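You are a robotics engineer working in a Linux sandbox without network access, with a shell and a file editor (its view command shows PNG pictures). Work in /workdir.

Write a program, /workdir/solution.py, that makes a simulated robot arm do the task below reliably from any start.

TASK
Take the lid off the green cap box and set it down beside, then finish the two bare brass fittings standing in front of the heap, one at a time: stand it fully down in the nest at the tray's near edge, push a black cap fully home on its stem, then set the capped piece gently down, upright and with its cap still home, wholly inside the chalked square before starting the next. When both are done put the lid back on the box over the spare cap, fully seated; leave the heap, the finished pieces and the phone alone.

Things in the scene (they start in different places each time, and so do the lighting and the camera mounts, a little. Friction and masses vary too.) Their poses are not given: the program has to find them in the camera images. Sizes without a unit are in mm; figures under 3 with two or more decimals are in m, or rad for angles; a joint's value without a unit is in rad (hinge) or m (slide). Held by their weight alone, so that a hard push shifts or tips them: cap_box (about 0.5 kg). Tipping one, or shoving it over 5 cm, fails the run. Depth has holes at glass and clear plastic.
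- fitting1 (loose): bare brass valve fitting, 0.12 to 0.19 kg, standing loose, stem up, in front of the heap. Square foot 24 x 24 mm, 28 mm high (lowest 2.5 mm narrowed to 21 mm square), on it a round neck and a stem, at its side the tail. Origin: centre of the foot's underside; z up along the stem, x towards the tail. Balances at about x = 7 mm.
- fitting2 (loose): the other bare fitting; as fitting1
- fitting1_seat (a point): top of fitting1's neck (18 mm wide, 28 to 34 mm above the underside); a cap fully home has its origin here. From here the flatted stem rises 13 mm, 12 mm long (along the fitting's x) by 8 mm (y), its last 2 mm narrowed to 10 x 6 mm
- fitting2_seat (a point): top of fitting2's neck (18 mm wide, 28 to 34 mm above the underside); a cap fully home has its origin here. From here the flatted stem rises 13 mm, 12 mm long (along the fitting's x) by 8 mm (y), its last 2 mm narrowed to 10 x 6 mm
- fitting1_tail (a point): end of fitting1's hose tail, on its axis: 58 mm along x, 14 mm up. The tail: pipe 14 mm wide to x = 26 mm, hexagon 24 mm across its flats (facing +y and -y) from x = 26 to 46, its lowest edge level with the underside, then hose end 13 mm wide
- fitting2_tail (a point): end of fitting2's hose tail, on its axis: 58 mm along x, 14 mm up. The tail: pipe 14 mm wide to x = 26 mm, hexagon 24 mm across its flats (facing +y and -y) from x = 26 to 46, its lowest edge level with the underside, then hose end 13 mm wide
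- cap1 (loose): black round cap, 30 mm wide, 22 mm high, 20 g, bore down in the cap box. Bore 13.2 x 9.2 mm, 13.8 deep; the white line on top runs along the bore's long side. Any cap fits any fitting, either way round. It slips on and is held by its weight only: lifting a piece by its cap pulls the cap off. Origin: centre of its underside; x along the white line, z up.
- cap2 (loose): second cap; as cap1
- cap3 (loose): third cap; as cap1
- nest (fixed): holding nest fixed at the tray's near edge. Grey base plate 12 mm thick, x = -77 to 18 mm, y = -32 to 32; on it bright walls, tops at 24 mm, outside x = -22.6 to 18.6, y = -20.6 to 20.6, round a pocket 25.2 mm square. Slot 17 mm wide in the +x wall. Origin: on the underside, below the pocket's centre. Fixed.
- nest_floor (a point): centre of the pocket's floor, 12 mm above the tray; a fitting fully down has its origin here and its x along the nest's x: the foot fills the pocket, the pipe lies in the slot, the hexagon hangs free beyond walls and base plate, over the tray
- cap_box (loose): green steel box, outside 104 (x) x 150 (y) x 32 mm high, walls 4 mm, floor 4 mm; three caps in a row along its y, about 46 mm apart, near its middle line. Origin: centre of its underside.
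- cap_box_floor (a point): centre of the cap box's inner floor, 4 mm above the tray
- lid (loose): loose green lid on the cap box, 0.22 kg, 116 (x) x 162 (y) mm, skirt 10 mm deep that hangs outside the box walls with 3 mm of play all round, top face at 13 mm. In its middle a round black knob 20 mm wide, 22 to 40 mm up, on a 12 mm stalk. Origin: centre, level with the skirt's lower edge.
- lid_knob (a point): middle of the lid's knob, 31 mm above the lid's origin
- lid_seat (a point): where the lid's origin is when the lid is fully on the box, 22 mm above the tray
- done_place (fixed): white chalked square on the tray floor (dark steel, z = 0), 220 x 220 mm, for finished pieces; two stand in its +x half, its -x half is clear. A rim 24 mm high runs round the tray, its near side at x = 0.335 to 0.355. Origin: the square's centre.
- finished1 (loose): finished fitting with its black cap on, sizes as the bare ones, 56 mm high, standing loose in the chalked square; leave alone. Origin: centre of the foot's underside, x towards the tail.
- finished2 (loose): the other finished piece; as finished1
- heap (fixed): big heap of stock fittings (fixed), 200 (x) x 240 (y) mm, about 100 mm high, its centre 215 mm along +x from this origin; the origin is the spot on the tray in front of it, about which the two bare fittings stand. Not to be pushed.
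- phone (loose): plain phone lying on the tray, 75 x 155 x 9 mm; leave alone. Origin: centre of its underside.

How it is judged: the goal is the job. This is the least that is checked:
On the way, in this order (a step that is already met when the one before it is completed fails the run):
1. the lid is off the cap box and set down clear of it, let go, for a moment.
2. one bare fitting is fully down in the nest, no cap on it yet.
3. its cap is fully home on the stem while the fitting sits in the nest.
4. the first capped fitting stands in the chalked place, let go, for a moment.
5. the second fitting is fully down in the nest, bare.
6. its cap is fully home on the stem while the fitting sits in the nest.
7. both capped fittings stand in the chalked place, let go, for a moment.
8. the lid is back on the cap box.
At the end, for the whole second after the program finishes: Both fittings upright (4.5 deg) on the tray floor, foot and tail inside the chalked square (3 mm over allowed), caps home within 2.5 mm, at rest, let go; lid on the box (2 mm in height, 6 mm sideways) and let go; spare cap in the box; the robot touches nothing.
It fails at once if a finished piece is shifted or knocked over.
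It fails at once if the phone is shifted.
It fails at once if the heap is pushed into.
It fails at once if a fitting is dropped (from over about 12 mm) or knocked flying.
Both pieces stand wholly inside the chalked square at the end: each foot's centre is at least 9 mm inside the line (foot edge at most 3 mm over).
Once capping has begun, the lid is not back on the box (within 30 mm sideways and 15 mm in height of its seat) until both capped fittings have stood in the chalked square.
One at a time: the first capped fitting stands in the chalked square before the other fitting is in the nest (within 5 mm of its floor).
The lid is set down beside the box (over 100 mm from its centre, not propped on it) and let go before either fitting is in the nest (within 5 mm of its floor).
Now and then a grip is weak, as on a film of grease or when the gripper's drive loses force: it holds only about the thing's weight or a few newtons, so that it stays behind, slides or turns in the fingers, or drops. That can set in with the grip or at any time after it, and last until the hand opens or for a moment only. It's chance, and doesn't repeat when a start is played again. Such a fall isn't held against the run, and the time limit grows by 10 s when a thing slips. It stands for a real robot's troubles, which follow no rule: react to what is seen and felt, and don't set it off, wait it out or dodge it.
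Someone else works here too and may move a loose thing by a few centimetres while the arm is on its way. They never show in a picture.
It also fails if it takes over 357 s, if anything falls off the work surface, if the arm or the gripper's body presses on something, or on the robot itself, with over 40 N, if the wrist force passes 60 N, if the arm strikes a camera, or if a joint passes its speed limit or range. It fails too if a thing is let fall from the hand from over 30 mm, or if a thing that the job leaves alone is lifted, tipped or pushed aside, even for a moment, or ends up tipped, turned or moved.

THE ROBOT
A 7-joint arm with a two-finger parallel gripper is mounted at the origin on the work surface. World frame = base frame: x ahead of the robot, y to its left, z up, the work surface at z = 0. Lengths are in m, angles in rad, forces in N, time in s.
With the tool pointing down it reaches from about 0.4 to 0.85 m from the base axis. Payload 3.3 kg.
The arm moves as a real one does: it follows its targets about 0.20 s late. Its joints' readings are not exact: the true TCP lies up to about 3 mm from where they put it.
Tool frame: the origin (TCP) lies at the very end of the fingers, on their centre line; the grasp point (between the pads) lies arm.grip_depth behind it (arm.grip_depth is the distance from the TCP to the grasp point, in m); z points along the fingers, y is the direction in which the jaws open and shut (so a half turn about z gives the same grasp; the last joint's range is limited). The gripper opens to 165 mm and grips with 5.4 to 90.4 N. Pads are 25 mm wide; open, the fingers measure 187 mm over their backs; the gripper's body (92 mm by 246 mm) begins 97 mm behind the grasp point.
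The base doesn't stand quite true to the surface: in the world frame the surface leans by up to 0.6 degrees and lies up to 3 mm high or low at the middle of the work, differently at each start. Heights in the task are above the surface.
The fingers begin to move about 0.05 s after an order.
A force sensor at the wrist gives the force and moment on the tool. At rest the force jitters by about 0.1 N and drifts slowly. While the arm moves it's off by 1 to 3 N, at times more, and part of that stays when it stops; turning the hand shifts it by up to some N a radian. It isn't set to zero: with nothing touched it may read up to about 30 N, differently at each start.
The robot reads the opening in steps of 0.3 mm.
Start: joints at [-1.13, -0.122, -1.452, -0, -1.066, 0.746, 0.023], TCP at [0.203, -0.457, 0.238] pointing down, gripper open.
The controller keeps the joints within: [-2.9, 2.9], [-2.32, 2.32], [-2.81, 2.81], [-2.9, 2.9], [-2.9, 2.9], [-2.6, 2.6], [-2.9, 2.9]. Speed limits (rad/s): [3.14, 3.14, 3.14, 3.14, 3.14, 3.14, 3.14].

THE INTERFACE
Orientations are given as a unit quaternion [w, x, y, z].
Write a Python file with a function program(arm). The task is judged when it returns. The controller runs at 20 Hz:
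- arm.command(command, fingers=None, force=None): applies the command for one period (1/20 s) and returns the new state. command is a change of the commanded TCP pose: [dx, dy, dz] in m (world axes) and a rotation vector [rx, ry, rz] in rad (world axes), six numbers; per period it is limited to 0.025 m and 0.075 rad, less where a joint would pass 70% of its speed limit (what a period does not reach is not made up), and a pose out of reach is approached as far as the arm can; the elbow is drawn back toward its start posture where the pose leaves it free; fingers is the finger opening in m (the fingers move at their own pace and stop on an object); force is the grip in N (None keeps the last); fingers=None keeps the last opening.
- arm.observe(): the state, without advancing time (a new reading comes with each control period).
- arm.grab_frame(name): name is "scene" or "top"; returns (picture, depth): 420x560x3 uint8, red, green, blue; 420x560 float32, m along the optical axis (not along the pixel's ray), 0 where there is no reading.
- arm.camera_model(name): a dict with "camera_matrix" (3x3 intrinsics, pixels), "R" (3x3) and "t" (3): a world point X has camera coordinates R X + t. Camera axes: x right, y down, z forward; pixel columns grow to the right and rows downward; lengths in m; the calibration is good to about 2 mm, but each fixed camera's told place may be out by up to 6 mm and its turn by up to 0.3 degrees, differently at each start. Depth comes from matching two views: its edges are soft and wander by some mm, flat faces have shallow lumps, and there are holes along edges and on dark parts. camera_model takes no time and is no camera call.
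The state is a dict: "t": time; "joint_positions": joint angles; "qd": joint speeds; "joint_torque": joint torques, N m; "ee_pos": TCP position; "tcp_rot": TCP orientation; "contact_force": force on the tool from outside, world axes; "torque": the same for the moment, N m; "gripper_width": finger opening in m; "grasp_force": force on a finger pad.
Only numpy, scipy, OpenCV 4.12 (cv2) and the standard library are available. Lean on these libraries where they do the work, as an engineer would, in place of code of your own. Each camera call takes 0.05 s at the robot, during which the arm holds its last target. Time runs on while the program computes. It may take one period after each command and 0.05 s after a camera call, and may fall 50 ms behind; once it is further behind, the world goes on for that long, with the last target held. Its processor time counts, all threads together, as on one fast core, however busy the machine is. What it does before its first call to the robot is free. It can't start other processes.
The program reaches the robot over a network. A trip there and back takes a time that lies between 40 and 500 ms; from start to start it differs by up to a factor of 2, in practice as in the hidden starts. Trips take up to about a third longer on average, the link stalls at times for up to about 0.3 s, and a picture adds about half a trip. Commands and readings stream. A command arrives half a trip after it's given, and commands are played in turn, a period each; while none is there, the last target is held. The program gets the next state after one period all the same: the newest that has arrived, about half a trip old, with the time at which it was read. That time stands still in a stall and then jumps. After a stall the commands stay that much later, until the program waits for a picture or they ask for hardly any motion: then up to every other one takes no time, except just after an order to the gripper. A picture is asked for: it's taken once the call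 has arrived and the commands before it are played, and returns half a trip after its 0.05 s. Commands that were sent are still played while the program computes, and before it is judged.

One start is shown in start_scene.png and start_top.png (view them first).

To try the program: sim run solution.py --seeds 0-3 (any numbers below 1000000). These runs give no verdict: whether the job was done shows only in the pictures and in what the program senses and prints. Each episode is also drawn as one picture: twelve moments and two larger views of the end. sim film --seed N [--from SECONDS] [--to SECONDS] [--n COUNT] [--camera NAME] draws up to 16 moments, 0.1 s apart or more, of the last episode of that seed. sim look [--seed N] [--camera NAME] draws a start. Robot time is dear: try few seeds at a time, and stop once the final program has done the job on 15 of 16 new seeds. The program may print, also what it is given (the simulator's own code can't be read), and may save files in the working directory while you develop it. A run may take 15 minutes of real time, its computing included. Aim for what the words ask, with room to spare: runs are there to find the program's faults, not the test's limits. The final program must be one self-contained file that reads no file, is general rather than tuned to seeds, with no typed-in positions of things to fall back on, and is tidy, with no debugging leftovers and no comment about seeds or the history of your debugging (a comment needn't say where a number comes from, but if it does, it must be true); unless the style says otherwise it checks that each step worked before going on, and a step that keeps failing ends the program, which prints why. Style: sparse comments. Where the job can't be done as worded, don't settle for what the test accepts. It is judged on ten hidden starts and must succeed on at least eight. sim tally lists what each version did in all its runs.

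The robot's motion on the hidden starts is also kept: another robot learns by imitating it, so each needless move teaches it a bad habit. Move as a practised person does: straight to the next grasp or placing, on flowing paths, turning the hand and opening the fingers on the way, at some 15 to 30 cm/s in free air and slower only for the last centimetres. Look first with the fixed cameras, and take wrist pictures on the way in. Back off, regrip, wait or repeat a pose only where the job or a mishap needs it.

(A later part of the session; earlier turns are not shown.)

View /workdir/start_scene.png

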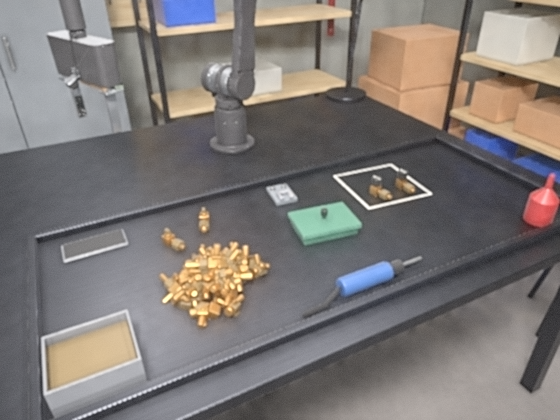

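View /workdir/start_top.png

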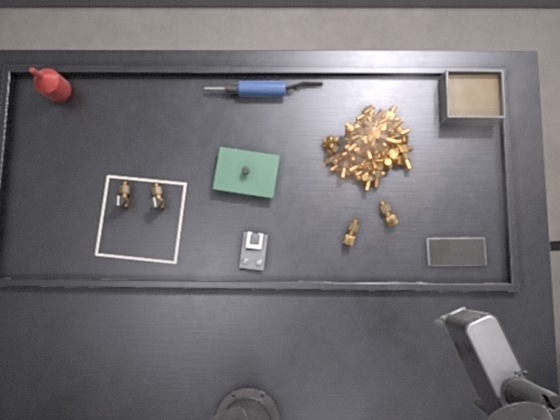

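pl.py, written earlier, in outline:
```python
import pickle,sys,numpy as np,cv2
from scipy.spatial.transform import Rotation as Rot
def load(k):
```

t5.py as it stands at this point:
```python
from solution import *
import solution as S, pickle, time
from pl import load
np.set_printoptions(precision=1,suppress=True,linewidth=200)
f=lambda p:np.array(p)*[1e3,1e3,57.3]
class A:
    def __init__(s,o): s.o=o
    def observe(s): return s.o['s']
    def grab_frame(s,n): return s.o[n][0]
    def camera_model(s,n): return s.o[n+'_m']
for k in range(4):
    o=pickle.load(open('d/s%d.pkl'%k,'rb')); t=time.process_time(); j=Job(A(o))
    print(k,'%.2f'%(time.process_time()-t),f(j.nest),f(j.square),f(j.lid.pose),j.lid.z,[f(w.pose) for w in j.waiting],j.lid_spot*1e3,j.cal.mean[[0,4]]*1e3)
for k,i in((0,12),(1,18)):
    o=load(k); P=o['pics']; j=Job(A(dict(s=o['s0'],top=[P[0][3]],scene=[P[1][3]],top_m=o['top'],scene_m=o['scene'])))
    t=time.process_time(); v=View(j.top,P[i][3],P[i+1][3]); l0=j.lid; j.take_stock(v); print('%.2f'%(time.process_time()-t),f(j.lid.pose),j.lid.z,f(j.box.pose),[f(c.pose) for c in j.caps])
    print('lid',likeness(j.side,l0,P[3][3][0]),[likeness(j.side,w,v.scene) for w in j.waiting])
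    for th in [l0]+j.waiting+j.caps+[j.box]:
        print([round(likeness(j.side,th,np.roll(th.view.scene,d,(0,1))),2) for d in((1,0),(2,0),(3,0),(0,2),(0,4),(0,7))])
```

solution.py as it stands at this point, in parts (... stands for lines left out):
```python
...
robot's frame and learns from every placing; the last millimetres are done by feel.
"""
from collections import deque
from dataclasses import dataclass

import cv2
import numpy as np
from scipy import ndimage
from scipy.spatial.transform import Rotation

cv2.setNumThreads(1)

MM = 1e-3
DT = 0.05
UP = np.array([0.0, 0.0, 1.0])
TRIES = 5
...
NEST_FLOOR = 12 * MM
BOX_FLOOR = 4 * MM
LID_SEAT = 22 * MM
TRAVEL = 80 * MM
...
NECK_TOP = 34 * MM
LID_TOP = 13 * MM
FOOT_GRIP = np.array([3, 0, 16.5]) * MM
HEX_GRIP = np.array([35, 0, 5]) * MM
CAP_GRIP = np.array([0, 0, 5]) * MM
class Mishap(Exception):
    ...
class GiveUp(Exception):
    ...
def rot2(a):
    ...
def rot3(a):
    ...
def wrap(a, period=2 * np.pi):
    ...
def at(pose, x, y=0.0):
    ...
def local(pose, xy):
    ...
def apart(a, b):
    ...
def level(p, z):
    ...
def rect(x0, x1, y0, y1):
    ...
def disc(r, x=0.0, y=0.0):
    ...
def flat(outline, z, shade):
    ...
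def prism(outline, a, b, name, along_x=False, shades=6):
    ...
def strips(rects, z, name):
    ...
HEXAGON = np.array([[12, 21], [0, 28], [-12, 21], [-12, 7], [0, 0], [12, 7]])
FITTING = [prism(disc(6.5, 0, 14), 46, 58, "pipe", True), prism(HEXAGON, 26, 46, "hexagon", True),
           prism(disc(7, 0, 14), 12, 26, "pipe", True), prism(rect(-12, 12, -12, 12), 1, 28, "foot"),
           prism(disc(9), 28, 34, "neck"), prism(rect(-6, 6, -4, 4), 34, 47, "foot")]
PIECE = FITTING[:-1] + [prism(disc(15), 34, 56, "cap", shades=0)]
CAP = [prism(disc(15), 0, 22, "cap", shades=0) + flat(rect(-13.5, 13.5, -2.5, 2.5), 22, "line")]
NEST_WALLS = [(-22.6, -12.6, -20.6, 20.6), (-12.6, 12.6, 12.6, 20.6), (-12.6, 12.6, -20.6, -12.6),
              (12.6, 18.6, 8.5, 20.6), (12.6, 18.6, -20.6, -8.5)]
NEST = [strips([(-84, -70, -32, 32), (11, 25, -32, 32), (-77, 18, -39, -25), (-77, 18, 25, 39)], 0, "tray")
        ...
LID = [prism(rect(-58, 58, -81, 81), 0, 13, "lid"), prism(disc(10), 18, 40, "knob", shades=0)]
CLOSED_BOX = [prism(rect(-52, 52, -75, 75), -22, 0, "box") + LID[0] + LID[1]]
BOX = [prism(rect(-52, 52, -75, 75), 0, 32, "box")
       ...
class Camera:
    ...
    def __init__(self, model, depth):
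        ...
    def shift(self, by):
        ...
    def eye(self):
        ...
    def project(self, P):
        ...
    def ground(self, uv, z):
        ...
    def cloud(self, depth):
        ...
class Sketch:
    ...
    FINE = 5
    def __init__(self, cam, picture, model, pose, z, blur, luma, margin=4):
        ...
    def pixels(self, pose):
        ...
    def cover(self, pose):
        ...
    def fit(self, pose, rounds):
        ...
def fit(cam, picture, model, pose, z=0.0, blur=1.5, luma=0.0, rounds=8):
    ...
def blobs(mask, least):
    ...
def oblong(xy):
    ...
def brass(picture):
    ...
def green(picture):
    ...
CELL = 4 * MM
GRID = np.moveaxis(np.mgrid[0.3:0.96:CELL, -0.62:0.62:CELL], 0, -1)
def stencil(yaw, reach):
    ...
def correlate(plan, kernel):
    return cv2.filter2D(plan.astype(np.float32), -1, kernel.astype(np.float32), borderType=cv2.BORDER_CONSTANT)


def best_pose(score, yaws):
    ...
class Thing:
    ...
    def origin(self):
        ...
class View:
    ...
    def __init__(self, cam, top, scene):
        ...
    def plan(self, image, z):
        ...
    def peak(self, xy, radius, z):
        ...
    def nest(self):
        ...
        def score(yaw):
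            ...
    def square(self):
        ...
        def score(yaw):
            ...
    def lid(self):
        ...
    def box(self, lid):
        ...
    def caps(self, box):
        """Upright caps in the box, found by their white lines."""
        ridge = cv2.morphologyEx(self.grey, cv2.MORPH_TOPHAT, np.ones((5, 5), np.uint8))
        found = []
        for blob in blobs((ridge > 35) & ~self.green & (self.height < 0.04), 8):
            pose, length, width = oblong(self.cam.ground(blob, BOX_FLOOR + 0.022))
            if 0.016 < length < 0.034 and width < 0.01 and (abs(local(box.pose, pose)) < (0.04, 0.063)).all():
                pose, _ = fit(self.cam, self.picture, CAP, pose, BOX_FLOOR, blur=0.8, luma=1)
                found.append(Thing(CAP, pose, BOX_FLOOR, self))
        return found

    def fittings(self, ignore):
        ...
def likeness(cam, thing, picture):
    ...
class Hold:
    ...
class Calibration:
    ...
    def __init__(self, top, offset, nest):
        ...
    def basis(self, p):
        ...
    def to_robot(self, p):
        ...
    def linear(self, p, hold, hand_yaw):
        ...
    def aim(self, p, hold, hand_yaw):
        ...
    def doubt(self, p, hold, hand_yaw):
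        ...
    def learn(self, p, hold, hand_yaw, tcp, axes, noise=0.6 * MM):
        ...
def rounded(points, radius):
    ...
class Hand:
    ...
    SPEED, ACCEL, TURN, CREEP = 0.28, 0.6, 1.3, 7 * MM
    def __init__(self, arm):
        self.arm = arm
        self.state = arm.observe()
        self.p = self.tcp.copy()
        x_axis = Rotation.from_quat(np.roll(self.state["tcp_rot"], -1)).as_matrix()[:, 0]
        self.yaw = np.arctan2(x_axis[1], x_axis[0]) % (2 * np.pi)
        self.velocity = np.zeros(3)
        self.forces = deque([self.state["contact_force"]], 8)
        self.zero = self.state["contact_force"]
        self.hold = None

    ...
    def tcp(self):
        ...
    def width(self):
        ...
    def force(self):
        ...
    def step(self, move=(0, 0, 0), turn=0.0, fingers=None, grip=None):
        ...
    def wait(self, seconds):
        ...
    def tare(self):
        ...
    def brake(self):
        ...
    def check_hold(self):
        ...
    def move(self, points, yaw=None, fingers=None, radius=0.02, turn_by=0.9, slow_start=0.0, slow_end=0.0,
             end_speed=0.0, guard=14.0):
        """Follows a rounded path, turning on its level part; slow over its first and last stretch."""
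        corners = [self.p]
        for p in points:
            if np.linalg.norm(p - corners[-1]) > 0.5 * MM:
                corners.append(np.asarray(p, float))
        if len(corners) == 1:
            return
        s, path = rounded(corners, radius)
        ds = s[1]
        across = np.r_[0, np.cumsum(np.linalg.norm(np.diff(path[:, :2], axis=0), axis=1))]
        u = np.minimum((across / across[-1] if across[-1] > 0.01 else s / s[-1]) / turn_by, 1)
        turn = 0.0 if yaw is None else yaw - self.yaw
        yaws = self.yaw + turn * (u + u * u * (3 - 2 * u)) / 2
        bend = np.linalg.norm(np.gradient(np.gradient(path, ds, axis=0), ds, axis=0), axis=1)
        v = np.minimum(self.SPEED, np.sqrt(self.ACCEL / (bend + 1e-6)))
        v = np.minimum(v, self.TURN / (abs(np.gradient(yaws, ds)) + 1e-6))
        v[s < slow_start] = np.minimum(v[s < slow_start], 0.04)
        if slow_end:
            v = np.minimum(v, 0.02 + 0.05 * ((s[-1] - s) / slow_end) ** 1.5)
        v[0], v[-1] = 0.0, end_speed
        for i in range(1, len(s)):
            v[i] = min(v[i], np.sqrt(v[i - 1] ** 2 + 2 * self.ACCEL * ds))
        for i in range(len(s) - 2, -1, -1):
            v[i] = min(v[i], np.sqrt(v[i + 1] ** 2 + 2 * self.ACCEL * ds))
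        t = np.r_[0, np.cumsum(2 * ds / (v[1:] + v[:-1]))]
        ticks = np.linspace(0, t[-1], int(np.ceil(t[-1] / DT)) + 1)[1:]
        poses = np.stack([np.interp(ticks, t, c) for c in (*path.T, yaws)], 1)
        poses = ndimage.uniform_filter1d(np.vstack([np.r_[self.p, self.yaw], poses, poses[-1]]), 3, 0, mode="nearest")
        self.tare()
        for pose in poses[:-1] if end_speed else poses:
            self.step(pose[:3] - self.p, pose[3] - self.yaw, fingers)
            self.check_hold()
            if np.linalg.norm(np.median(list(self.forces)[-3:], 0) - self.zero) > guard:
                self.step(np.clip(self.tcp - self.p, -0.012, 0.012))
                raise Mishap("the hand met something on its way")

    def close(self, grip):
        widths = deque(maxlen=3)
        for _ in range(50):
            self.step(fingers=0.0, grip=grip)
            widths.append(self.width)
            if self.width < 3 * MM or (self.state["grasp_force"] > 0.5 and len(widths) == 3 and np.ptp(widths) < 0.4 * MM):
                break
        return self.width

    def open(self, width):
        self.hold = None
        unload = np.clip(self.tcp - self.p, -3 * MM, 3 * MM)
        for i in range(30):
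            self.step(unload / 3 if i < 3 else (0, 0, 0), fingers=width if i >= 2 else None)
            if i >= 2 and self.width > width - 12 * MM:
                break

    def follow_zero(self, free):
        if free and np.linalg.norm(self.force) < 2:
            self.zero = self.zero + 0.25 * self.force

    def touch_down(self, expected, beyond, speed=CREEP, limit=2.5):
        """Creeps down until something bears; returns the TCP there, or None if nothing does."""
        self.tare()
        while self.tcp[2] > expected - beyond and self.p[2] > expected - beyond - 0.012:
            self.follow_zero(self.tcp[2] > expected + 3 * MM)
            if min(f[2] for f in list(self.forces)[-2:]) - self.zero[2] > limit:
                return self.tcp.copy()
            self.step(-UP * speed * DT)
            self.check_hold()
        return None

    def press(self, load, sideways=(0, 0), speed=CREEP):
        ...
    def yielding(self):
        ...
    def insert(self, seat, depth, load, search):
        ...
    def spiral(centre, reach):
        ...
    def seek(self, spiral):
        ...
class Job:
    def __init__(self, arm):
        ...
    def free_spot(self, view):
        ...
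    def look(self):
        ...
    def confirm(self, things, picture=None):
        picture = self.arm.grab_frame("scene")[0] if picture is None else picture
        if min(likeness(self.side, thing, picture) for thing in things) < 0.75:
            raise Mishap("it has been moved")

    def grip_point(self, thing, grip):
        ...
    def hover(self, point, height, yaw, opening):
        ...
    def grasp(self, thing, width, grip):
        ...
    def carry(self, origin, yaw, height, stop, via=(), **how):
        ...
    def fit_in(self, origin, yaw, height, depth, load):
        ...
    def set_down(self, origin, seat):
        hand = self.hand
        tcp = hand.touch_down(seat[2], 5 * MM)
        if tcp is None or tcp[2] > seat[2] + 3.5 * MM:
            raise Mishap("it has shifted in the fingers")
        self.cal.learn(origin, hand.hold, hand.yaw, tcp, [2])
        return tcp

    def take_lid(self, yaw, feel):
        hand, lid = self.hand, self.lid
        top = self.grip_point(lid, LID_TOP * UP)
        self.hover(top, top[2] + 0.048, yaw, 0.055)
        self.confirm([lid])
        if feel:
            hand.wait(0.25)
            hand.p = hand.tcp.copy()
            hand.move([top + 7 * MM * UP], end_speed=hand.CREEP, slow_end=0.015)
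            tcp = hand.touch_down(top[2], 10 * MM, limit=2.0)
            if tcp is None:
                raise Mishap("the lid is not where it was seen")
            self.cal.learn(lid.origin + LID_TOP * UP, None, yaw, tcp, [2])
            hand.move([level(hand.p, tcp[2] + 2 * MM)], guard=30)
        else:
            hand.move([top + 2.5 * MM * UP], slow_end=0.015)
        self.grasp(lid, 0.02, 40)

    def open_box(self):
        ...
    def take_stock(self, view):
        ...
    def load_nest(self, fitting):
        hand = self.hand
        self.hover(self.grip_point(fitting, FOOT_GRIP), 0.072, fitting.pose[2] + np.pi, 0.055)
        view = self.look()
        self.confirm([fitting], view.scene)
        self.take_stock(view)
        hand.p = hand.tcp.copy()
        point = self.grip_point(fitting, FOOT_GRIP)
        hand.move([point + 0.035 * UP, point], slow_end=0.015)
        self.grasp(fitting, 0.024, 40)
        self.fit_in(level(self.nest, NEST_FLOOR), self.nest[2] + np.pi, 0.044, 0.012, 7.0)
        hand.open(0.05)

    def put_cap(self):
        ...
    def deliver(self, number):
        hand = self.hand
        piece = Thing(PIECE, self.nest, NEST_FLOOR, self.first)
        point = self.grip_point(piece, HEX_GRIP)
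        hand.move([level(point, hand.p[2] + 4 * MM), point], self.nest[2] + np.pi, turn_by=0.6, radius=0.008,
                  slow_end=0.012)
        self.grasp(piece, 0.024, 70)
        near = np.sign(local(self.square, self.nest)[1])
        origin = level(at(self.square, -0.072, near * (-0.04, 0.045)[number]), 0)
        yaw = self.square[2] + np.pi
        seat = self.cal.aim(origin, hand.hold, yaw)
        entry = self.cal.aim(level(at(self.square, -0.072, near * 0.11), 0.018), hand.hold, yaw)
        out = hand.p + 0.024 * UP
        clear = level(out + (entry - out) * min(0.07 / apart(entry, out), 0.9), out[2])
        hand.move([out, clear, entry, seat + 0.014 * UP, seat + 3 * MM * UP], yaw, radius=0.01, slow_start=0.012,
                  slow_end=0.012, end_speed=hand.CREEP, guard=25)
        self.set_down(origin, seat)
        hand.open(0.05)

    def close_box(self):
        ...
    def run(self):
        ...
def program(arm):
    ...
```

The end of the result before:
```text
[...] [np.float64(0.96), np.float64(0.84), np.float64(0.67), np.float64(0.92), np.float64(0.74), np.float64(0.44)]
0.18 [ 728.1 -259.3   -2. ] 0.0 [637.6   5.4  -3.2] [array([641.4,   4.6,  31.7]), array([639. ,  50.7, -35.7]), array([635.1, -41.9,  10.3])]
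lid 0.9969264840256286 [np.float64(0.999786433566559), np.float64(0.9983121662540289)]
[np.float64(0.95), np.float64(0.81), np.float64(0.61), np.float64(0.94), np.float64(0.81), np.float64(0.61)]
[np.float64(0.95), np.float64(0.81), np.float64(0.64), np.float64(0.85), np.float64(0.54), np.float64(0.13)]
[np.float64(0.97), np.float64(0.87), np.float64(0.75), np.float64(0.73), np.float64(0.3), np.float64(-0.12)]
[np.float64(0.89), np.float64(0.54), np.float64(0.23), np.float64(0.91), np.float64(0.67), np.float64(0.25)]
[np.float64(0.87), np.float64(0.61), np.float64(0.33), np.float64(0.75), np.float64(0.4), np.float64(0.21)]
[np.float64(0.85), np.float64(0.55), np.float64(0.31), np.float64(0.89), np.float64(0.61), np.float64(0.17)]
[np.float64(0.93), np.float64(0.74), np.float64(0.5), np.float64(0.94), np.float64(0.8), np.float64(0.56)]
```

```bash
cd /workdir; cat > t6.py <<'E'
exec(open('t5.py').read().split('for k in range(4)')[0])
import cProfile,pstats
o=pickle.load(open('d/s0.pkl','rb')); p=cProfile.Profile(); p.runcall(Job,A(o)); pstats.Stats(p).sort_stats('cumtime').print_stats(22)
o=load(0); P=o['pics']; j=Job(A(dict(s=o['s0'],top=[P[0][3]],scene=[P[1][3]],top_m=o['top'],scene_m=o['scene']))); v=View(j.top,P[12][3],P[13][3])
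ridge = cv2.morphologyEx(v.grey, cv2.MORPH_TOPHAT, np.ones((5, 5), np.uint8))
np.set_printoptions(threshold=99999,linewidth=250)
print(ridge[160:178,244:260]); print(v.green[160:178,244:260]*1)
E
OMP_NUM_THREADS=1 python3 t6.py | cut -c1-150
```

```text
         101279 function calls (101254 primitive calls) in 2.727 seconds

   Ordered by: cumulative time
   List reduced from 238 to 22 due to restriction <22>

   ncalls  tottime  percall  cumtime  percall filename:lineno(function)
        1    0.001    0.001    2.727    2.727 /workdir/solution.py:670(__init__)
        2    0.001    0.001    1.852    0.926 /workdir/solution.py:269(best_pose)
       72    0.001    0.000    1.679    0.023 /workdir/solution.py:265(correlate)
       72    1.674    0.023    1.674    0.023 {filter2D}
        1    0.000    0.000    1.311    1.311 /workdir/solution.py:308(nest)
       21    0.013    0.001    1.120    0.053 /workdir/solution.py:312(score)
        1    0.001    0.001    0.735    0.735 /workdir/solution.py:323(square)
        9    0.000    0.000    0.658    0.073 /workdir/solution.py:226(fit)
        9    0.067    0.007    0.636    0.071 /workdir/solution.py:205(fit)
       29    0.003    0.000    0.602    0.021 /workdir/solution.py:327(score)
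      371    0.168    0.000    0.465    0.001 /workdir/solution.py:195(cover)
        1    0.001    0.001    0.233    0.233 /workdir/solution.py:386(fittings)
     3672    0.145    0.000    0.145    0.000 {built-in method numpy.array}
        2    0.025    0.013    0.112    0.056 /workdir/solution.py:127(__init__)
        1    0.002    0.002    0.104    0.104 /workdir/solution.py:333(lid)
      380    0.076    0.000    0.076    0.000 {GaussianBlur}
      380    0.014    0.000    0.054    0.000 /workdir/solution.py:191(pixels)


[[  7   8   8   5  10   6   7   4   5   3   6   0   3   1   0   0]
 [  3   7  10   8   1   6   6   0   0   0   0   0   0   5   0   0]
 [  5   6   0   0   4  38  54   5   0   0   0   0   0   1   3   0]
 [  0   0   0   0  20  90 117  53   0   0   0   0   0   3   6   2]
 [  5   2   0   0  22  94 124  72  13   1   2   0   1   4   4   0]
 [  0   0   0   0  19  84 118  86  23   0   2   5   0   1   1   6]
 [  0   0   0   4  17  60 108 100  36   0   7   7   0   0   5   2]
 [  0   3   1   1   2  34  98 119  48   1   8   7   3   0   0   7]
 [  0   0   8   9   0  23  97 128  66   2   5   6   0   0   2   1]
 [  0   0  12  17   9  24  94 129  81  14   0   0   0   0   0   0]
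 [  0   6  20  32  33  33  80 119  89  23   0   0   0   0   3   0]
 [  0   0  17  44  52  45  54  73  53   0   0   0   0   4   7   6]
 [  0   0  10  21  23  10  10  12   1   0   0   0   5  11  18  12]
 [  2   8   4   1   0   0   0   0   0   0   0   0   2  10  12  12]
 [  0   4   2   0   0   0   0   0   0   1   0   2   3   8   8   4]
 [  0   2   1   1   5   1   0   0   0   2   3   3   8   5   6   0]
 [  2   5   3   0   0   1   4   6   3   0   0   2   0   2   3   6]
 [  0   3   5   0   1   2   5   4   6   0   0   0   3   2   7  11]]
[[1 1 1 1 1 1 1 1 1 1 1 1 1 1 1 1]
 [1 1 1 1 1 1 1 1 1 1 1 1 1 1 1 1]
 [1 1 1 1 1 0 0 0 1 1 1 1 1 1 1 1]
 [1 1 1 1 0 0 0 0 0 0 0 0 1 1 1 1]
 [1 1 1 0 0 0 0 0 0 0 0 0 1 1 1 1]
 [1 1 0 0 0 0 0 0 0 0 0 0 0 1 1 1]
 [1 1 0 0 0 0 0 0 0 0 0 0 0 1 1 1]
 [1 0 0 0 0 0 0 0 0 0 0 0 0 1 1 1]
 [1 0 0 0 0 0 0 0 0 0 0 0 0 1 1 1]
 [1 0 0 0 0 0 0 0 0 0 0 0 1 1 1 1]
 [1 1 0 0 0 0 0 0 0 0 0 1 1 1 1 1]
 [1 1 0 0 0 0 0 0 0 0 1 1 1 1 1 1]
 [1 1 1 1 0 0 0 0 0 1 1 1 1 1 1 1]
 [1 1 1 1 1 1 1 1 1 1 1 1 1 1 1 1]
 [1 1 1 1 1 1 1 1 1 1 1 1 1 1 1 1]
 [1 1 1 1 1 1 1 1 1 1 1 1 1 1 1 1]
 [1 1 1 1 1 1 1 1 1 1 1 1 1 1 1 1]
 [1 1 1 1 1 1 1 1 1 1 1 1 1 1 1 1]]
```

```bash
cd /workdir; python3 - <<'E'
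s=open('solution.py').read()
s=s.replace("from scipy import ndimage","from scipy import ndimage, signal")
s=s.replace("cv2.filter2D(plan.astype(np.float32), -1, kernel.astype(np.float32), borderType=cv2.BORDER_CONSTANT)",'signal.correlate(plan.astype(np.float32), kernel.astype(np.float32), "same", "fft")')
s=s.replace("""        for blob in blobs((ridge > 35) & ~self.green & (self.height < 0.04), 8):""","""        lines = (ridge > 30) & (ridge > 0.5 * cv2.dilate(ridge, np.ones((9, 9), np.uint8)))
        for blob in blobs(lines & ~self.green & ndimage.binary_fill_holes(self.green), 8):""")
s=s.replace("< 0.75:\n            raise Mishap(\"it has been","< 0.85:\n            raise Mishap(\"it has been")
open('solution.py','w').write(s)
E
cat > logw.py <<'E'

import pickle as _pk, os as _os, time as _tm
np.set_printoptions(precision=1,suppress=True,linewidth=200)
class _Rec:
    def __init__(s,arm): s.a=arm; s.grip_depth=arm.grip_depth; s.log=[]; s.pics=[]; s.marks=[]; s.extra={}
    def observe(s): return s.a.observe()
    def camera_model(s,n): return s.a.camera_model(n)
    def command(s,c,fingers=None,force=None):
        c,fingers,force=_inject(s,c,fingers,force)
        st=s.a.command(c,fingers=fingers,force=force); s.log.append((np.array(c),fingers,force,st)); return st
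    def grab_frame(s,n):
        f=s.a.grab_frame(n); s.pics.append((n,len(s.log),s.a.observe(),f)); return f
def _inject(s,c,f,F): return c,f,F
def _say(*a): print('%5.1f #%d'%(REC.a.observe()['t'],len(REC.log)),*a)
def _wrapm(cls,name,loud=False):
    f=getattr(cls,name)
    def g(*a,**k):
        REC.marks.append((len(REC.log),name))
        if loud: _say(name)
        return f(*a,**k)
    setattr(cls,name,g)
for _n in ('open_box','load_nest','put_cap','deliver','close_box'): _wrapm(Job,_n)
for _n in ('close','open','touch_down'): _wrapm(Hand,_n)
_wrapm(Hand,'seek',True)
_ins=Hand.insert
def _i(s,seat,*a,**k):
    t=s.state['t']; i=len(REC.log); REC.marks.append((i,'insert')); REC.extra.setdefault('ins',[]).append((i,seat.copy()))
    r=_ins(s,seat,*a,**k); _say('insert',i,a[0],'took %.1f'%(s.state['t']-t),'err',(r-seat)*1e3); return r
Hand.insert=_i
_ln=Calibration.learn
def _l(s,p,hold,yaw,tcp,axes,*a):
    e=(tcp-s.aim(p,hold,yaw))[axes]*1e3; m=s.mean.copy(); _ln(s,p,hold,yaw,tcp,axes,*a)
    REC.extra.setdefault('learn',[]).append((p,hold and dict(vars(hold)),yaw,tcp,axes))
    if apart(p,s.nest)>.01 and (len(axes)>1 or abs(e[0])>2 or hold is None) or (m==s.mean).all(): _say('learn',axes,e,'REJECTED' if (m==s.mean).all() else '')
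Calibration.learn=_l
_lk=likeness
def likeness(*a):
    v=_lk(*a); REC.extra.setdefault('like',[]).append(round(float(v),2)); return v
_mi=Mishap.__init__
def _m(s,*a): _mi(s,*a); _say('MISHAP',*a); REC.marks.append((len(REC.log),'MISHAP'))
Mishap.__init__=_m
_inner=program
def program(arm):
    global REC
    r=REC=_Rec(arm); s0=arm.observe()
    try: _inner(r)
    finally:
        print('like',r.extra.get('like'))
        for i in range(6): arm.command(np.zeros(6))
        r.grab_frame('top'); r.grab_frame('scene')
        k='%05d'%(int(_tm.time()*10)%100000)+'%02d'%(int(abs(s0['contact_force'][0])*1000)%100)
        _pk.dump(dict(s0=s0,log=r.log,pics=r.pics,marks=r.marks,extra=r.extra,top=arm.camera_model('top'),scene=arm.camera_model('scene')),open('/workdir/r/%s.pkl'%k,'wb')); print('saved',k)
E
cat > go.sh <<'E'
cat solution.py logw.py $2 > x.py; sim run x.py --seeds $1
E
OMP_NUM_THREADS=1 python3 t5.py | grep -v '^\[np'; sh go.sh 0-1
```

```text
0 1.96 [475.3 -19.  -22.2] [524. 296.  -3.] [660.8  29.9   3.9] 0.022 [array([ 486.9, -228.8,   11. ]), array([ 463. , -360.8,    5.2])] [748. 216.] [-2.5 -2.2]
1 1.39 [448.8 -27.3   3.8] [ 504. -308.   -3.] [637.8  -9.1  -5.7] 0.022 [array([517.8, 238.7,  29.6]), array([483.2, 366.8, -31.2])] [ 736. -200.] [-2.3  3.1]
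2 0.65 [461.6  50.2  20.6] [ 496. -300.   -3.] [639.4   3.9  -1.6] 0.022 [array([454.9, 262.6,  31.4]), array([487.6, 388.3, -22.6])] [ 720. -176.] [ 0.9 -3.2]
3 1.22 [462.2 -16.6 -18.2] [512. 316.  -3.] [656.9  16.9  -7.5] 0.022 [array([ 529.5, -241. ,  -25.5]), array([ 499.4, -354. ,  -12.2])] [728. 192.] [-4.3  1.9]
0.33 [732.1 238.1   3.8] 0.0 [661.4  30.5   3.7] [array([668.2, -12.9,  10.6]), array([661.9,  74.8, -37.6]), array([658.5,  30.6,  -9. ])]
lid 0.9974458704855911 [np.float64(0.9957006503674567), np.float64(0.9993669273208228)]
0.31 [ 728.1 -259.3   -2. ] 0.0 [637.6   5.4  -3.2] [array([639.2,  50.6, -36.8]), array([641.4,   4.6,  31.8]), array([635.1, -41.9,  10.3])]
lid 0.9969264840256286 [np.float64(0.999786433566559), np.float64(0.9983121662540289)]
seed 0: ran (9.13 s, 0.38 s of it while the program computed)
  peaks (forces smoothed over 0.04 s; joint_speed as a share of its limit): {'wrist_N': 13.78, 'joint_speed': 0.25}
  printed:
      6.4 #103 learn [2] [3.9] 
      6.8 #112 MISHAP the grasp missed
    Stopped: the grasp missed
    like [0.97]
    saved 1225923
seed 1: ran (8.89 s, 0.28 s of it while the program computed)
  peaks (forces smoothed over 0.04 s; joint_speed as a share of its limit): {'wrist_N': 13.54, 'joint_speed': 0.26}
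  printed:
      6.1 #100 learn [2] [3.9] 
      6.6 #109 MISHAP the grasp missed
    Stopped: the grasp missed
    like [0.99]
    saved 1220643
seed 0 drawn, picture: /workdir/pics/film_8_0.png
seed 1 drawn, picture: /workdir/pics/film_8_1.png
2 run
```

```bash
cd /workdir; cat > tb.py <<'E'
from pl import *
np.set_printoptions(precision=1,suppress=True,linewidth=220)
o=load(sys.argv[1]); a,b,st=map(int,sys.argv[2:5]); z=int(sys.argv[5]) if len(sys.argv)>5 else a
F0=np.median(o['F'][z-3:z+3],0);M0=np.median(o['M'][z-3:z+3],0); ref=np.zeros(3)
for i,s in o['extra'].get('ins',[]):
    if a-30<=i<b: ref=s
for i in range(a,min(b,len(o['t'])),st):
    print(i,'%.2f'%o['t'][i],(o['cmd'][i]-ref)*1e3,(o['p'][i]-ref)*1e3,o['F'][i]-F0,np.round((o['M'][i]-M0)*1e3),'%.1f %.1f'%(o['w'][i]*1e3,o['gf'][i]),o['log'][i][1],[s for j,s in o['marks'] if i<=j<i+st] or '')
E
python3 tb.py 1225923 60 115 1 90
```

```text
60 4.28 [658.2  27.7  84.7] [655.7  24.7  87.7] [ 0.2  0.3 -0.5] [  4. -36.  -3.] 55.0 0.0 None 
61 4.34 [658.2  27.7  84.7] [656.6  25.1  87.6] [-0.4  0.1 -0.9] [  9. -19. -11.] 55.0 0.0 None 
62 4.39 [658.2  27.7  84.7] [657.   25.3  87.5] [-0.6  0.3 -0.8] [ -3. -15. -12.] 55.0 0.0 None 
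63 4.43 [658.2  27.7  84.7] [657.3  25.4  87.5] [-0.6  0.3 -0.7] [ 3. -8. -5.] 55.0 0.0 None 
64 4.47 [658.2  27.7  84.7] [657.5  25.4  87.4] [-0.2  0.4 -0.8] [-17.  -5.   4.] 55.0 0.0 None 
65 4.53 [658.2  27.7  84.4] [657.7  25.4  87.4] [-0.3  0.3 -0.5] [-4.  6. -1.] 55.0 0.0 None 
66 4.58 [658.3  27.8  83.5] [657.8  25.4  87.4] [-0.3  0.1 -0.6] [  6.  20. -13.] 55.0 0.0 None 
67 4.61 [658.3  27.9  81.4] [657.9  25.5  87.4] [-0.4  0.1 -0.4] [ 2.  2. -5.] 55.0 0.0 None 
68 4.68 [658.3  28.1  78. ] [658.   25.5  87.3] [-0.6 -0.2 -0.3] [-2. 12.  9.] 55.0 0.0 None 
69 4.74 [658.4  28.3  73.2] [658.   25.6  87.3] [-0.5 -0.  -0.4] [-3. 12. -1.] 55.0 0.0 None 
70 4.78 [658.5  28.6  67.7] [658.   25.6  87.2] [-0.5 -0.  -0.5] [-14.  14.   3.] 55.0 0.0 None 
71 4.84 [658.6  28.9  62.3] [658.   25.7  87.1] [-0.4  0.1 -0.3] [-3.  2.  4.] 55.0 0.0 None 
72 4.89 [658.7  29.2  57.9] [658.   25.8  86.9] [-0.4  0.  -0.3] [-6.  6.  8.] 55.0 0.0 None 
73 4.94 [658.7  29.4  54.5] [658.   25.9  86.4] [-0.2  0.3  0.5] [ -1.   9. -11.] 55.0 0.0 None 
74 4.98 [658.8  29.5  51.7] [658.2  26.   85.4] [-0.3 -0.1  1.5] [-12.  46.  -6.] 55.0 0.0 None 
75 5.04 [658.8  29.6  49.5] [659.1  26.3  82. ] [-0.3 -0.4  0.3] [ -5. -15. -11.] 55.0 0.0 None 
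76 5.09 [658.8  29.7  47.7] [659.7  26.5  77.8] [-0.8  0.3 -0.9] [  8. -15. -10.] 55.0 0.0 None 
77 5.14 [658.9  29.8  46.1] [660.1  26.8  73. ] [-2.  -0.7 -2.4] [-16.   3.   6.] 55.0 0.0 None 
78 5.18 [658.9  29.9  44.7] [660.1  27.1  69.1] [-0.3 -1.6 -0.9] [ 6. -9.  5.] 55.0 0.0 None 
79 5.23 [658.9  29.9  43.5] [659.5  27.3  64.6] [ 0.2 -0.7 -0.6] [ 17. -17.  -6.] 55.0 0.0 None 
80 5.28 [658.9  30.   42.5] [658.9  27.5  60.7] [ 0.3 -0.4 -1. ] [-2. 12. -2.] 55.0 0.0 None 
81 5.34 [658.9  30.   41.6] [658.3  27.6  56.9] [-0.4  0.4 -0.6] [ 24.  -8. -14.] 55.0 0.0 None 
82 5.39 [658.9  30.1  41.1] [658.   27.7  54.3] [-0.7  0.9 -0.9] [18. -2. -7.] 55.0 0.0 None 
83 5.43 [658.9  30.1  40.8] [657.9  27.8  52.4] [-0.4 -0.  -0.6] [-13.  -3.  -3.] 55.0 0.0 None ['touch_down']
84 5.47 [658.9  30.1  40.4] [657.9  27.9  51.2] [-0.8  0.  -0.3] [ 18.  10. -12.] 55.0 0.0 None 
85 5.52 [658.9  30.1  40.1] [658.1  28.   49.6] [-0.7 -0.5  0.2] [ -7. -18.  -7.] 55.0 0.0 None 
86 5.59 [658.9  30.1  39.7] [658.5  28.1  47.6] [-0.8  0.5 -0. ] [-5.  4. 26.] 55.0 0.0 None 
87 5.63 [658.9  30.1  39.4] [658.6  28.2  46.7] [-0.8  0.5 -0.4] [-4.  3. -2.] 55.0 0.0 None 
88 5.68 [658.9  30.1  39. ] [658.6  28.2  45.7] [0.  0.4 0.1] [ 6. -3.  7.] 55.0 0.0 None 
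89 5.74 [658.9  30.1  38.7] [658.7  28.3  44.8] [ 0.1 -0.2  0.1] [-12.   1.   2.] 55.0 0.0 None 
90 5.79 [658.9  30.1  38.3] [658.7  28.3  44.2] [-0.  -0.2  0. ] [  4.  -2. -16.] 55.0 0.0 None 
91 5.84 [658.9  30.1  38. ] [658.8  28.3  43.7] [ 0.1  0.1 -0.5] [ 13.   3. -13.] 55.0 0.0 None 
92 5.89 [658.9  30.1  37.6] [658.8  28.3  43.2] [-0.1 -0.1 -0. ] [-5. -1.  8.] 55.0 0.0 None 
93 5.94 [658.9  30.1  37.3] [658.8  28.3  42.8] [ 0.2  0.2 -0.2] [-0. -7. -0.] 55.0 0.0 None 
94 5.97 [658.9  30.1  36.9] [658.8  28.3  42.6] [ 0. -0.  0.] [  5.  -8. -16.] 55.0 0.0 None 
95 6.03 [658.9  30.1  36.6] [658.8  28.3  42.1] [-0.1  0.3 -0.2] [  6. -15.  -0.] 55.0 0.0 None 
96 6.08 [658.9  30.1  36.2] [658.8  28.3  41.7] [-0.2  0.7 -0.5] [12.  4. -4.] 55.0 0.0 None 
97 6.14 [658.9  30.1  35.9] [658.8  28.3  41.3] [-0.4  0.4 -0.3] [  8. -15.   2.] 55.0 0.0 None 
98 6.19 [658.9  30.1  35.5] [658.8  28.3  40.9] [-0.2  0.1 -0.4] [ -4. -12.  -5.] 55.0 0.0 None 
99 6.24 [658.9  30.1  35.2] [658.8  28.3  40.7] [-0.3  0.4  1.4] [42.  5.  5.] 55.0 0.8 None 
100 6.29 [658.9  30.1  34.8] [658.8  28.3  40.6] [-0.4  0.1  1.7] [ 35. -20.  -4.] 55.0 0.9 None 
101 6.33 [658.9  30.1  34.5] [658.8  28.3  40.6] [-1.   0.2  3.8] [ 28. 142.   3.] 55.0 2.1 None 
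102 6.38 [658.9  30.1  34.1] [658.8  28.3  40.6] [-1.4  0.3  5.7] [ 34. 287.   5.] 55.0 3.1 None 
103 6.44 [658.9  30.1  34.4] [658.8  28.3  40.6] [-1.9  0.3  7.4] [ 40. 420.   9.] 55.0 4.0 None 
104 6.49 [658.9  30.1  35.3] [658.8  28.3  40.6] [-2.1  0.3  8.6] [ 36. 503.  14.] 55.0 4.6 None 
105 6.53 [658.9  30.1  37. ] [658.8  28.3  40.6] [-2.4  0.2  9.9] [ 34. 591.  -5.] 55.0 5.1 None 
106 6.58 [658.9  30.1  38.6] [658.8  28.3  40.6] [-2.7  0.3 11.1] [ 51. 688.  10.] 55.0 5.7 None 
107 6.60 [658.9  30.1  39.6] [658.8  28.3  40.6] [-2.8  0.2 11.4] [ 40. 700. -11.] 55.0 5.9 None 
108 6.65 [658.9  30.1  39.9] [658.8  28.3  40.5] [-3.1  0.3 12.5] [ 28. 799.  -4.] 55.0 6.5 None 
109 6.74 [658.9  30.1  39.9] [658.8  28.3  40.5] [-3.3  0.4 13. ] [ 47. 851.  -9.] 55.0 6.7 0.0 ['close']
110 6.78 [658.9  30.1  39.9] [658.8  28.3  40.5] [-3.2  0.2 13. ] [ 50. 848.   3.] 55.0 6.7 0.0 
111 6.83 [658.9  30.1  39.9] [658.8  28.3  40.5] [-3.4  0.4 13.1] [ 38. 849.  -3.] 55.0 6.7 0.0
```

```bash
cd /workdir; python3 - <<'E'
s=open('solution.py').read()
a=s.index("        widths = deque(maxlen=3)"); b=s.index("    def open(self")
s=s[:a]+'''        start = self.width
        for _ in range(50):
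            before, t = self.width, self.state["t"]
            self.step(fingers=0.0, grip=grip)
            if self.width < start - 3 * MM and self.state["t"] > t + DT / 2 and before - self.width < 0.4 * MM:
                break
        return self.width

'''+s[b:]
open('solution.py','w').write(s)
E
sh go.sh 0-1
```

```text
seed 0: stopped at 16.09 s: the force at the wrist passed 60 N (16.09 s, 0.41 s of it while the program computed)
  peaks (forces smoothed over 0.04 s; joint_speed as a share of its limit): {'wrist_N': 60.5, 'joint_speed': 0.37}
  printed:
      6.4 #103 learn [2] [3.9] 
     14.9 #261 learn [0, 1] [ -3.3 -11.8] 
    like [0.97, 0.99]
seed 1: ran (9.85 s, 0.32 s of it while the program computed)
  peaks (forces smoothed over 0.04 s; joint_speed as a share of its limit): {'wrist_N': 13.58, 'joint_speed': 0.27}
  printed:
      6.2 #100 learn [2] [3.9] 
      7.5 #127 MISHAP the hand met something on its way
    Stopped: the hand met something on its way
    like [0.99]
    saved 1306843
seed 0 drawn, picture: /workdir/pics/film_10_0.png
seed 1 drawn, picture: /workdir/pics/film_10_1.png
2 run
```

```bash
cd /workdir; python3 tb.py 1306843 98 128 1 90; ls r; sim film --seed 0 --from 6 --to 16.1 --n 12
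```

View /workdir/pics/film_10_0.png

```text
98 6.12 [639.7   1.9  30.9] [641.    1.2  36.7] [-0.2  0.   2.8] [-24. 195.  -1.] 55.0 1.4 None 
99 6.17 [639.7   1.9  30.6] [641.    1.2  36.7] [-0.8 -0.1  4.9] [-20. 358.  13.] 55.0 2.5 None 
100 6.22 [639.7   1.9  30.8] [641.    1.2  36.6] [-1.1  0.   6.3] [-26. 457.  -2.] 55.0 3.1 None 
101 6.27 [639.7   1.9  31.7] [641.1   1.2  36.6] [-1.4  0.   7.6] [-30. 579.   3.] 55.0 3.8 None 
102 6.32 [639.7   1.9  33.2] [641.1   1.2  36.6] [-1.7 -0.1  8.7] [-23. 695.  -5.] 55.0 4.4 None 
103 6.37 [639.7   1.9  34.8] [641.1   1.2  36.6] [-2.  -0.1  9.9] [-16. 792.   8.] 55.0 5.0 None 
104 6.42 [639.7   1.9  35.7] [641.1   1.2  36.6] [-2.1  0.1 11.6] [-30. 926.  18.] 55.0 5.7 None 
105 6.46 [639.7   1.9  35.9] [641.1   1.2  36.6] [-2.5  0.  12.1] [-18. 965.  15.] 55.0 6.0 None 
106 6.50 [639.7   1.9  35.9] [641.1   1.2  36.6] [-2.4 -0.  12.3] [-26. 994.  -0.] 55.0 6.1 0.0 ['close']
107 6.56 [639.7   1.9  35.9] [641.1   1.2  36.6] [-2.3 -0.1 12.3] [ -19. 1005.    4.] 55.0 6.1 0.0 
108 6.62 [639.7   1.9  35.9] [641.1   1.2  36.6] [-2.4  0.2 12.3] [ -26. 1002.    0.] 55.0 6.1 0.0 
109 6.67 [639.7   1.9  35.9] [641.1   1.2  36.6] [-2.5 -0.  12.5] [-23. 995.  16.] 55.0 6.1 0.0 
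110 6.72 [639.7   1.9  35.9] [641.1   1.2  36.6] [-2.1 -0.1 12.2] [-22. 900.   6.] 55.0 6.0 0.0 
111 6.78 [639.7   1.9  35.9] [640.5   1.2  36.5] [-3.6  0.2 11.2] [  -6. 1034.    3.] 50.8 5.9 0.0 
112 6.83 [639.7   1.9  35.9] [639.2   1.2  36.4] [-6.   0.6 11.1] [  18. 1368.   -9.] 40.7 5.7 0.0 
113 6.88 [639.7   1.9  35.9] [642.5   1.1  36.7] [ 5.4 -0.4  6. ] [ -73. -300.   10.] 28.7 11.9 0.0 
114 6.92 [639.7   1.9  35.9] [643.5   1.1  36.8] [0.  0.3 6.4] [ -43. -109.   -1.] 19.1 41.5 0.0 
115 6.96 [639.7   1.9  35.9] [643.1   1.   36.8] [1.1 0.1 3.1] [-20.  43.  14.] 19.1 40.4 0.0 
116 7.01 [639.7   1.9  36.2] [643.1   1.   36.8] [ 1.5 -0.1  3.7] [-14.  48.  16.] 19.1 40.5 None 
117 7.07 [639.7   1.9  37.2] [643.1   1.   36.8] [ 2.6 -0.   3.3] [ -10. -194.   45.] 19.1 40.5 None 
118 7.12 [639.7   1.9  39.3] [642.7   1.1  36.8] [2.  0.4 2.3] [ -35. -281.   38.] 19.1 40.5 None 
119 7.17 [639.7   1.9  42.9] [642.    1.1  36.8] [1.5 0.2 0.6] [ -30. -265.   11.] 19.1 40.4 None 
120 7.22 [639.7   1.9  47.7] [641.4   1.1  36.7] [ 1.6  0.  -0.2] [  -6. -244.   16.] 19.1 40.3 None 
121 7.27 [639.7   1.9  52.8] [640.9   1.1  36.7] [ 1.3 -0.6 -1. ] [  -9. -243.   16.] 19.1 40.2 None 
122 7.28 [639.9   1.5  57.1] [640.8   1.1  36.7] [ 1.4 -0.6 -1.4] [  -8. -256.    5.] 19.1 40.2 None 
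123 7.33 [640.4   0.3  60.4] [640.4   1.1  36.7] [ 0.9 -0.5 -2.1] [ -14. -266.   12.] 19.1 40.1 None 
124 7.42 [641.6  -2.2  63.1] [639.6   1.2  37.5] [ 0.8 -0.4 -2.8] [  -6. -204.   12.] 19.1 40.1 None 
125 7.47 [643.4  -6.3  65.2] [639.5   1.2  39. ] [ 1.  -0.2 -2.7] [  -2. -238.   12.] 19.1 40.1 None 
126 7.53 [638.8   2.5  53.2] [639.4   1.2  41.7] [ 0.1 -0.6 -3.4] [  12. -181.   10.] 19.1 40.1 None 
0.pkl
1.pkl
1220643.pkl
1225923.pkl
1306843.pkl
picture: /workdir/pics/part_0_0.png
```

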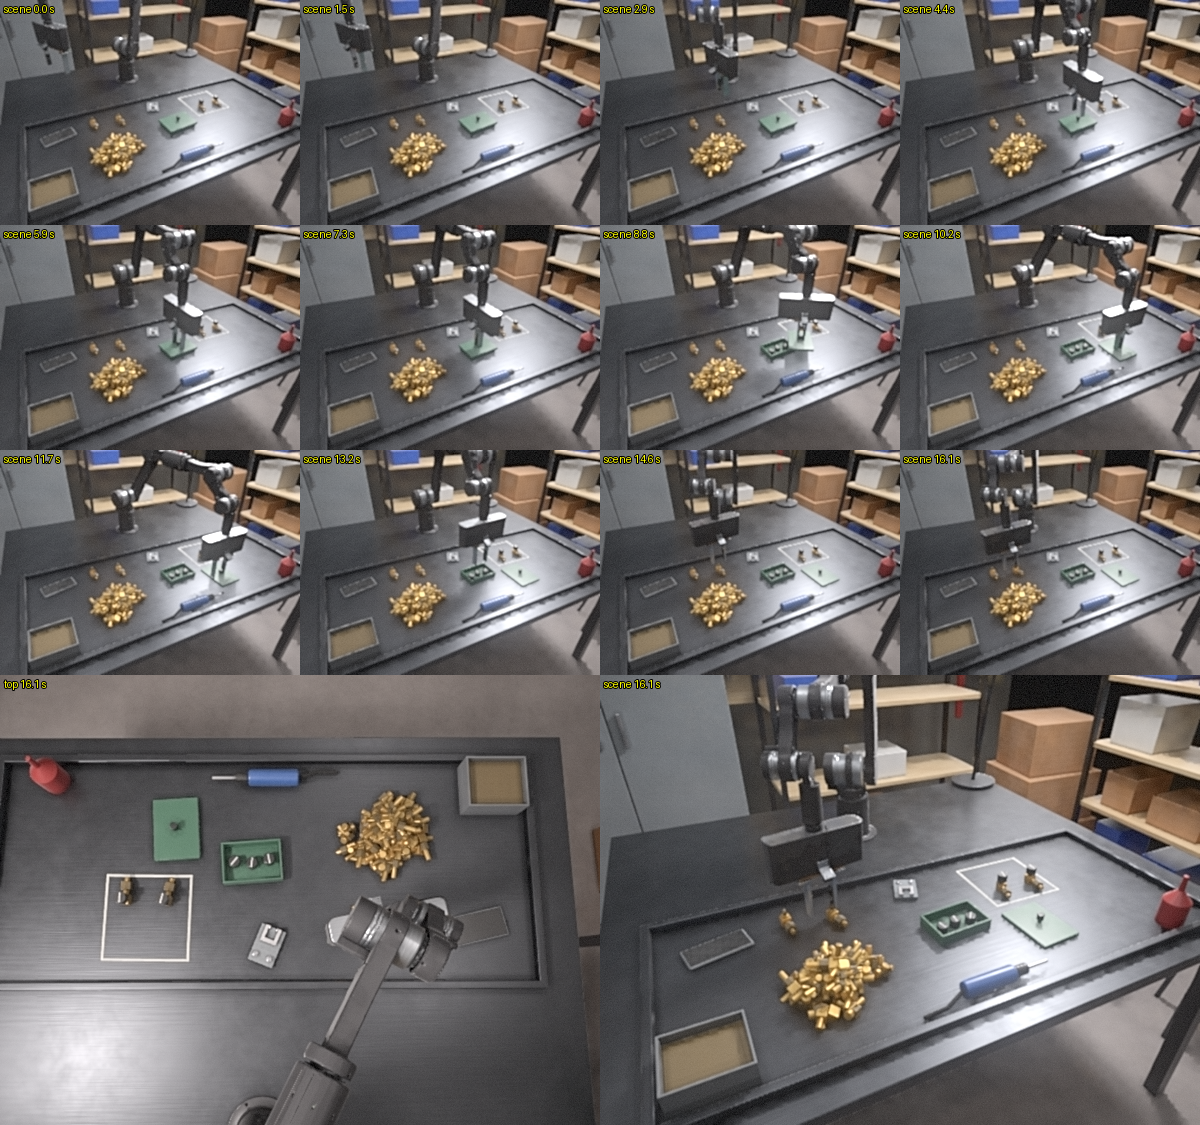

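```bash
cd /workdir; python3 - <<'E'
s=open('solution.py').read()
a=s.index("        unload = np.clip("); b=s.index("    def follow_zero")
s=s[:a]+'''        unload = np.clip(self.tcp - self.p, -6 * MM, 6 * MM) + 0.5 * MM * UP
        for _ in range(3):
            self.step(unload / 3)
        self.wait(0.1)
        for _ in range(6):
            self.step(fingers=width)

    def sync(self):
        """At rest and touching nothing, the reading shows where the target is."""
        self.state = self.arm.observe()
        for _ in range(20):
            if abs(self.state["qd"]).max() < 0.012:
                break
            self.step()
        self.p = self.tcp.copy()

'''+s[b:]
s=s.replace("""            hand.wait(0.25)
            hand.p = hand.tcp.copy()
""","""            hand.sync()
""").replace("""        self.take_stock(view)
        hand.p = hand.tcp.copy()
""","""        self.take_stock(view)
        hand.sync()
""").replace("tcp[2] + 2 * MM)], guard=30)","tcp[2] + 5.5 * MM)], guard=30)").replace("top + 2.5 * MM * UP","top + 5 * MM * UP")
s=s.replace("""        self.tare()
        for pose in poses[:-1]""","""        self.tare()
        for pose in poses[:-1]""")
s=s.replace("""            if np.linalg.norm(np.median(list(self.forces)[-3:], 0) - self.zero) > guard:
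""","""            if np.linalg.norm(np.median(list(self.forces)[-3:], 0) - self.zero) > guard:
""")
# guard is judged against the free-air reading
s=s.replace("""        self.tare()
        for pose in poses[:-1]""","""        for pose in poses[:-1]""")
s=s.replace("np.median(list(self.forces)[-3:], 0) - self.zero) > guard:","np.median(list(self.forces)[-3:], 0) - self.zero) > guard:")
s=s.replace("""        self.p = self.tcp.copy()

    def follow_zero""","""        self.p = self.tcp.copy()
        self.tare()

    def follow_zero""").replace("guard=14.0","guard=20.0").replace(", guard=30)",")").replace(", guard=25)",")")
open('solution.py','w').write(s)
s=open('logw.py').read()
s=s.replace("""        for i in range(6): arm.command(np.zeros(6))
        r.grab_frame('top'); r.grab_frame('scene')
""","""        try:
            for i in range(6): arm.command(np.zeros(6))
            r.grab_frame('top'); r.grab_frame('scene')
        except BaseException: pass
""").replace("top=arm.camera_model('top'),scene=arm.camera_model('scene')","top=cm[0],scene=cm[1]").replace("s0=arm.observe()\n","s0=arm.observe(); cm=arm.camera_model('top'),arm.camera_model('scene')\n")
open('logw.py','w').write(s)
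E
sh go.sh 0-1
```

```text
seed 0: ran (29.76 s, 0.38 s of it while the program computed)
  peaks (forces smoothed over 0.04 s; joint_speed as a share of its limit): {'wrist_N': 18.18, 'joint_speed': 0.47}
  printed:
      6.3 #103 learn [2] [3.9] 
     14.9 #263 learn [0, 1] [-2.4 -7.8] 
     20.0 #363 seek
     22.3 #410 seek
     24.6 #456 seek
     27.4 #512 MISHAP the opening was not found
    Stopped: the opening was not found
    like [0.97, 0.99]
    saved 1505523
seed 1: ran (29.29 s, 0.42 s of it while the program computed)
  peaks (forces smoothed over 0.04 s; joint_speed as a share of its limit): {'wrist_N': 14.22, 'joint_speed': 0.48}
  printed:
      6.1 #100 learn [2] [3.9] 
     14.7 #259 learn [0, 1] [-2.5  5.4] 
     19.6 #356 seek
     22.0 #403 seek
     26.8 #501 MISHAP the opening was not found
    Stopped: the opening was not found
    like [0.99, 1.0]
    saved 1500543
seed 0 drawn, picture: /workdir/pics/film_12_0.png
seed 1 drawn, picture: /workdir/pics/film_12_1.png
2 run
```

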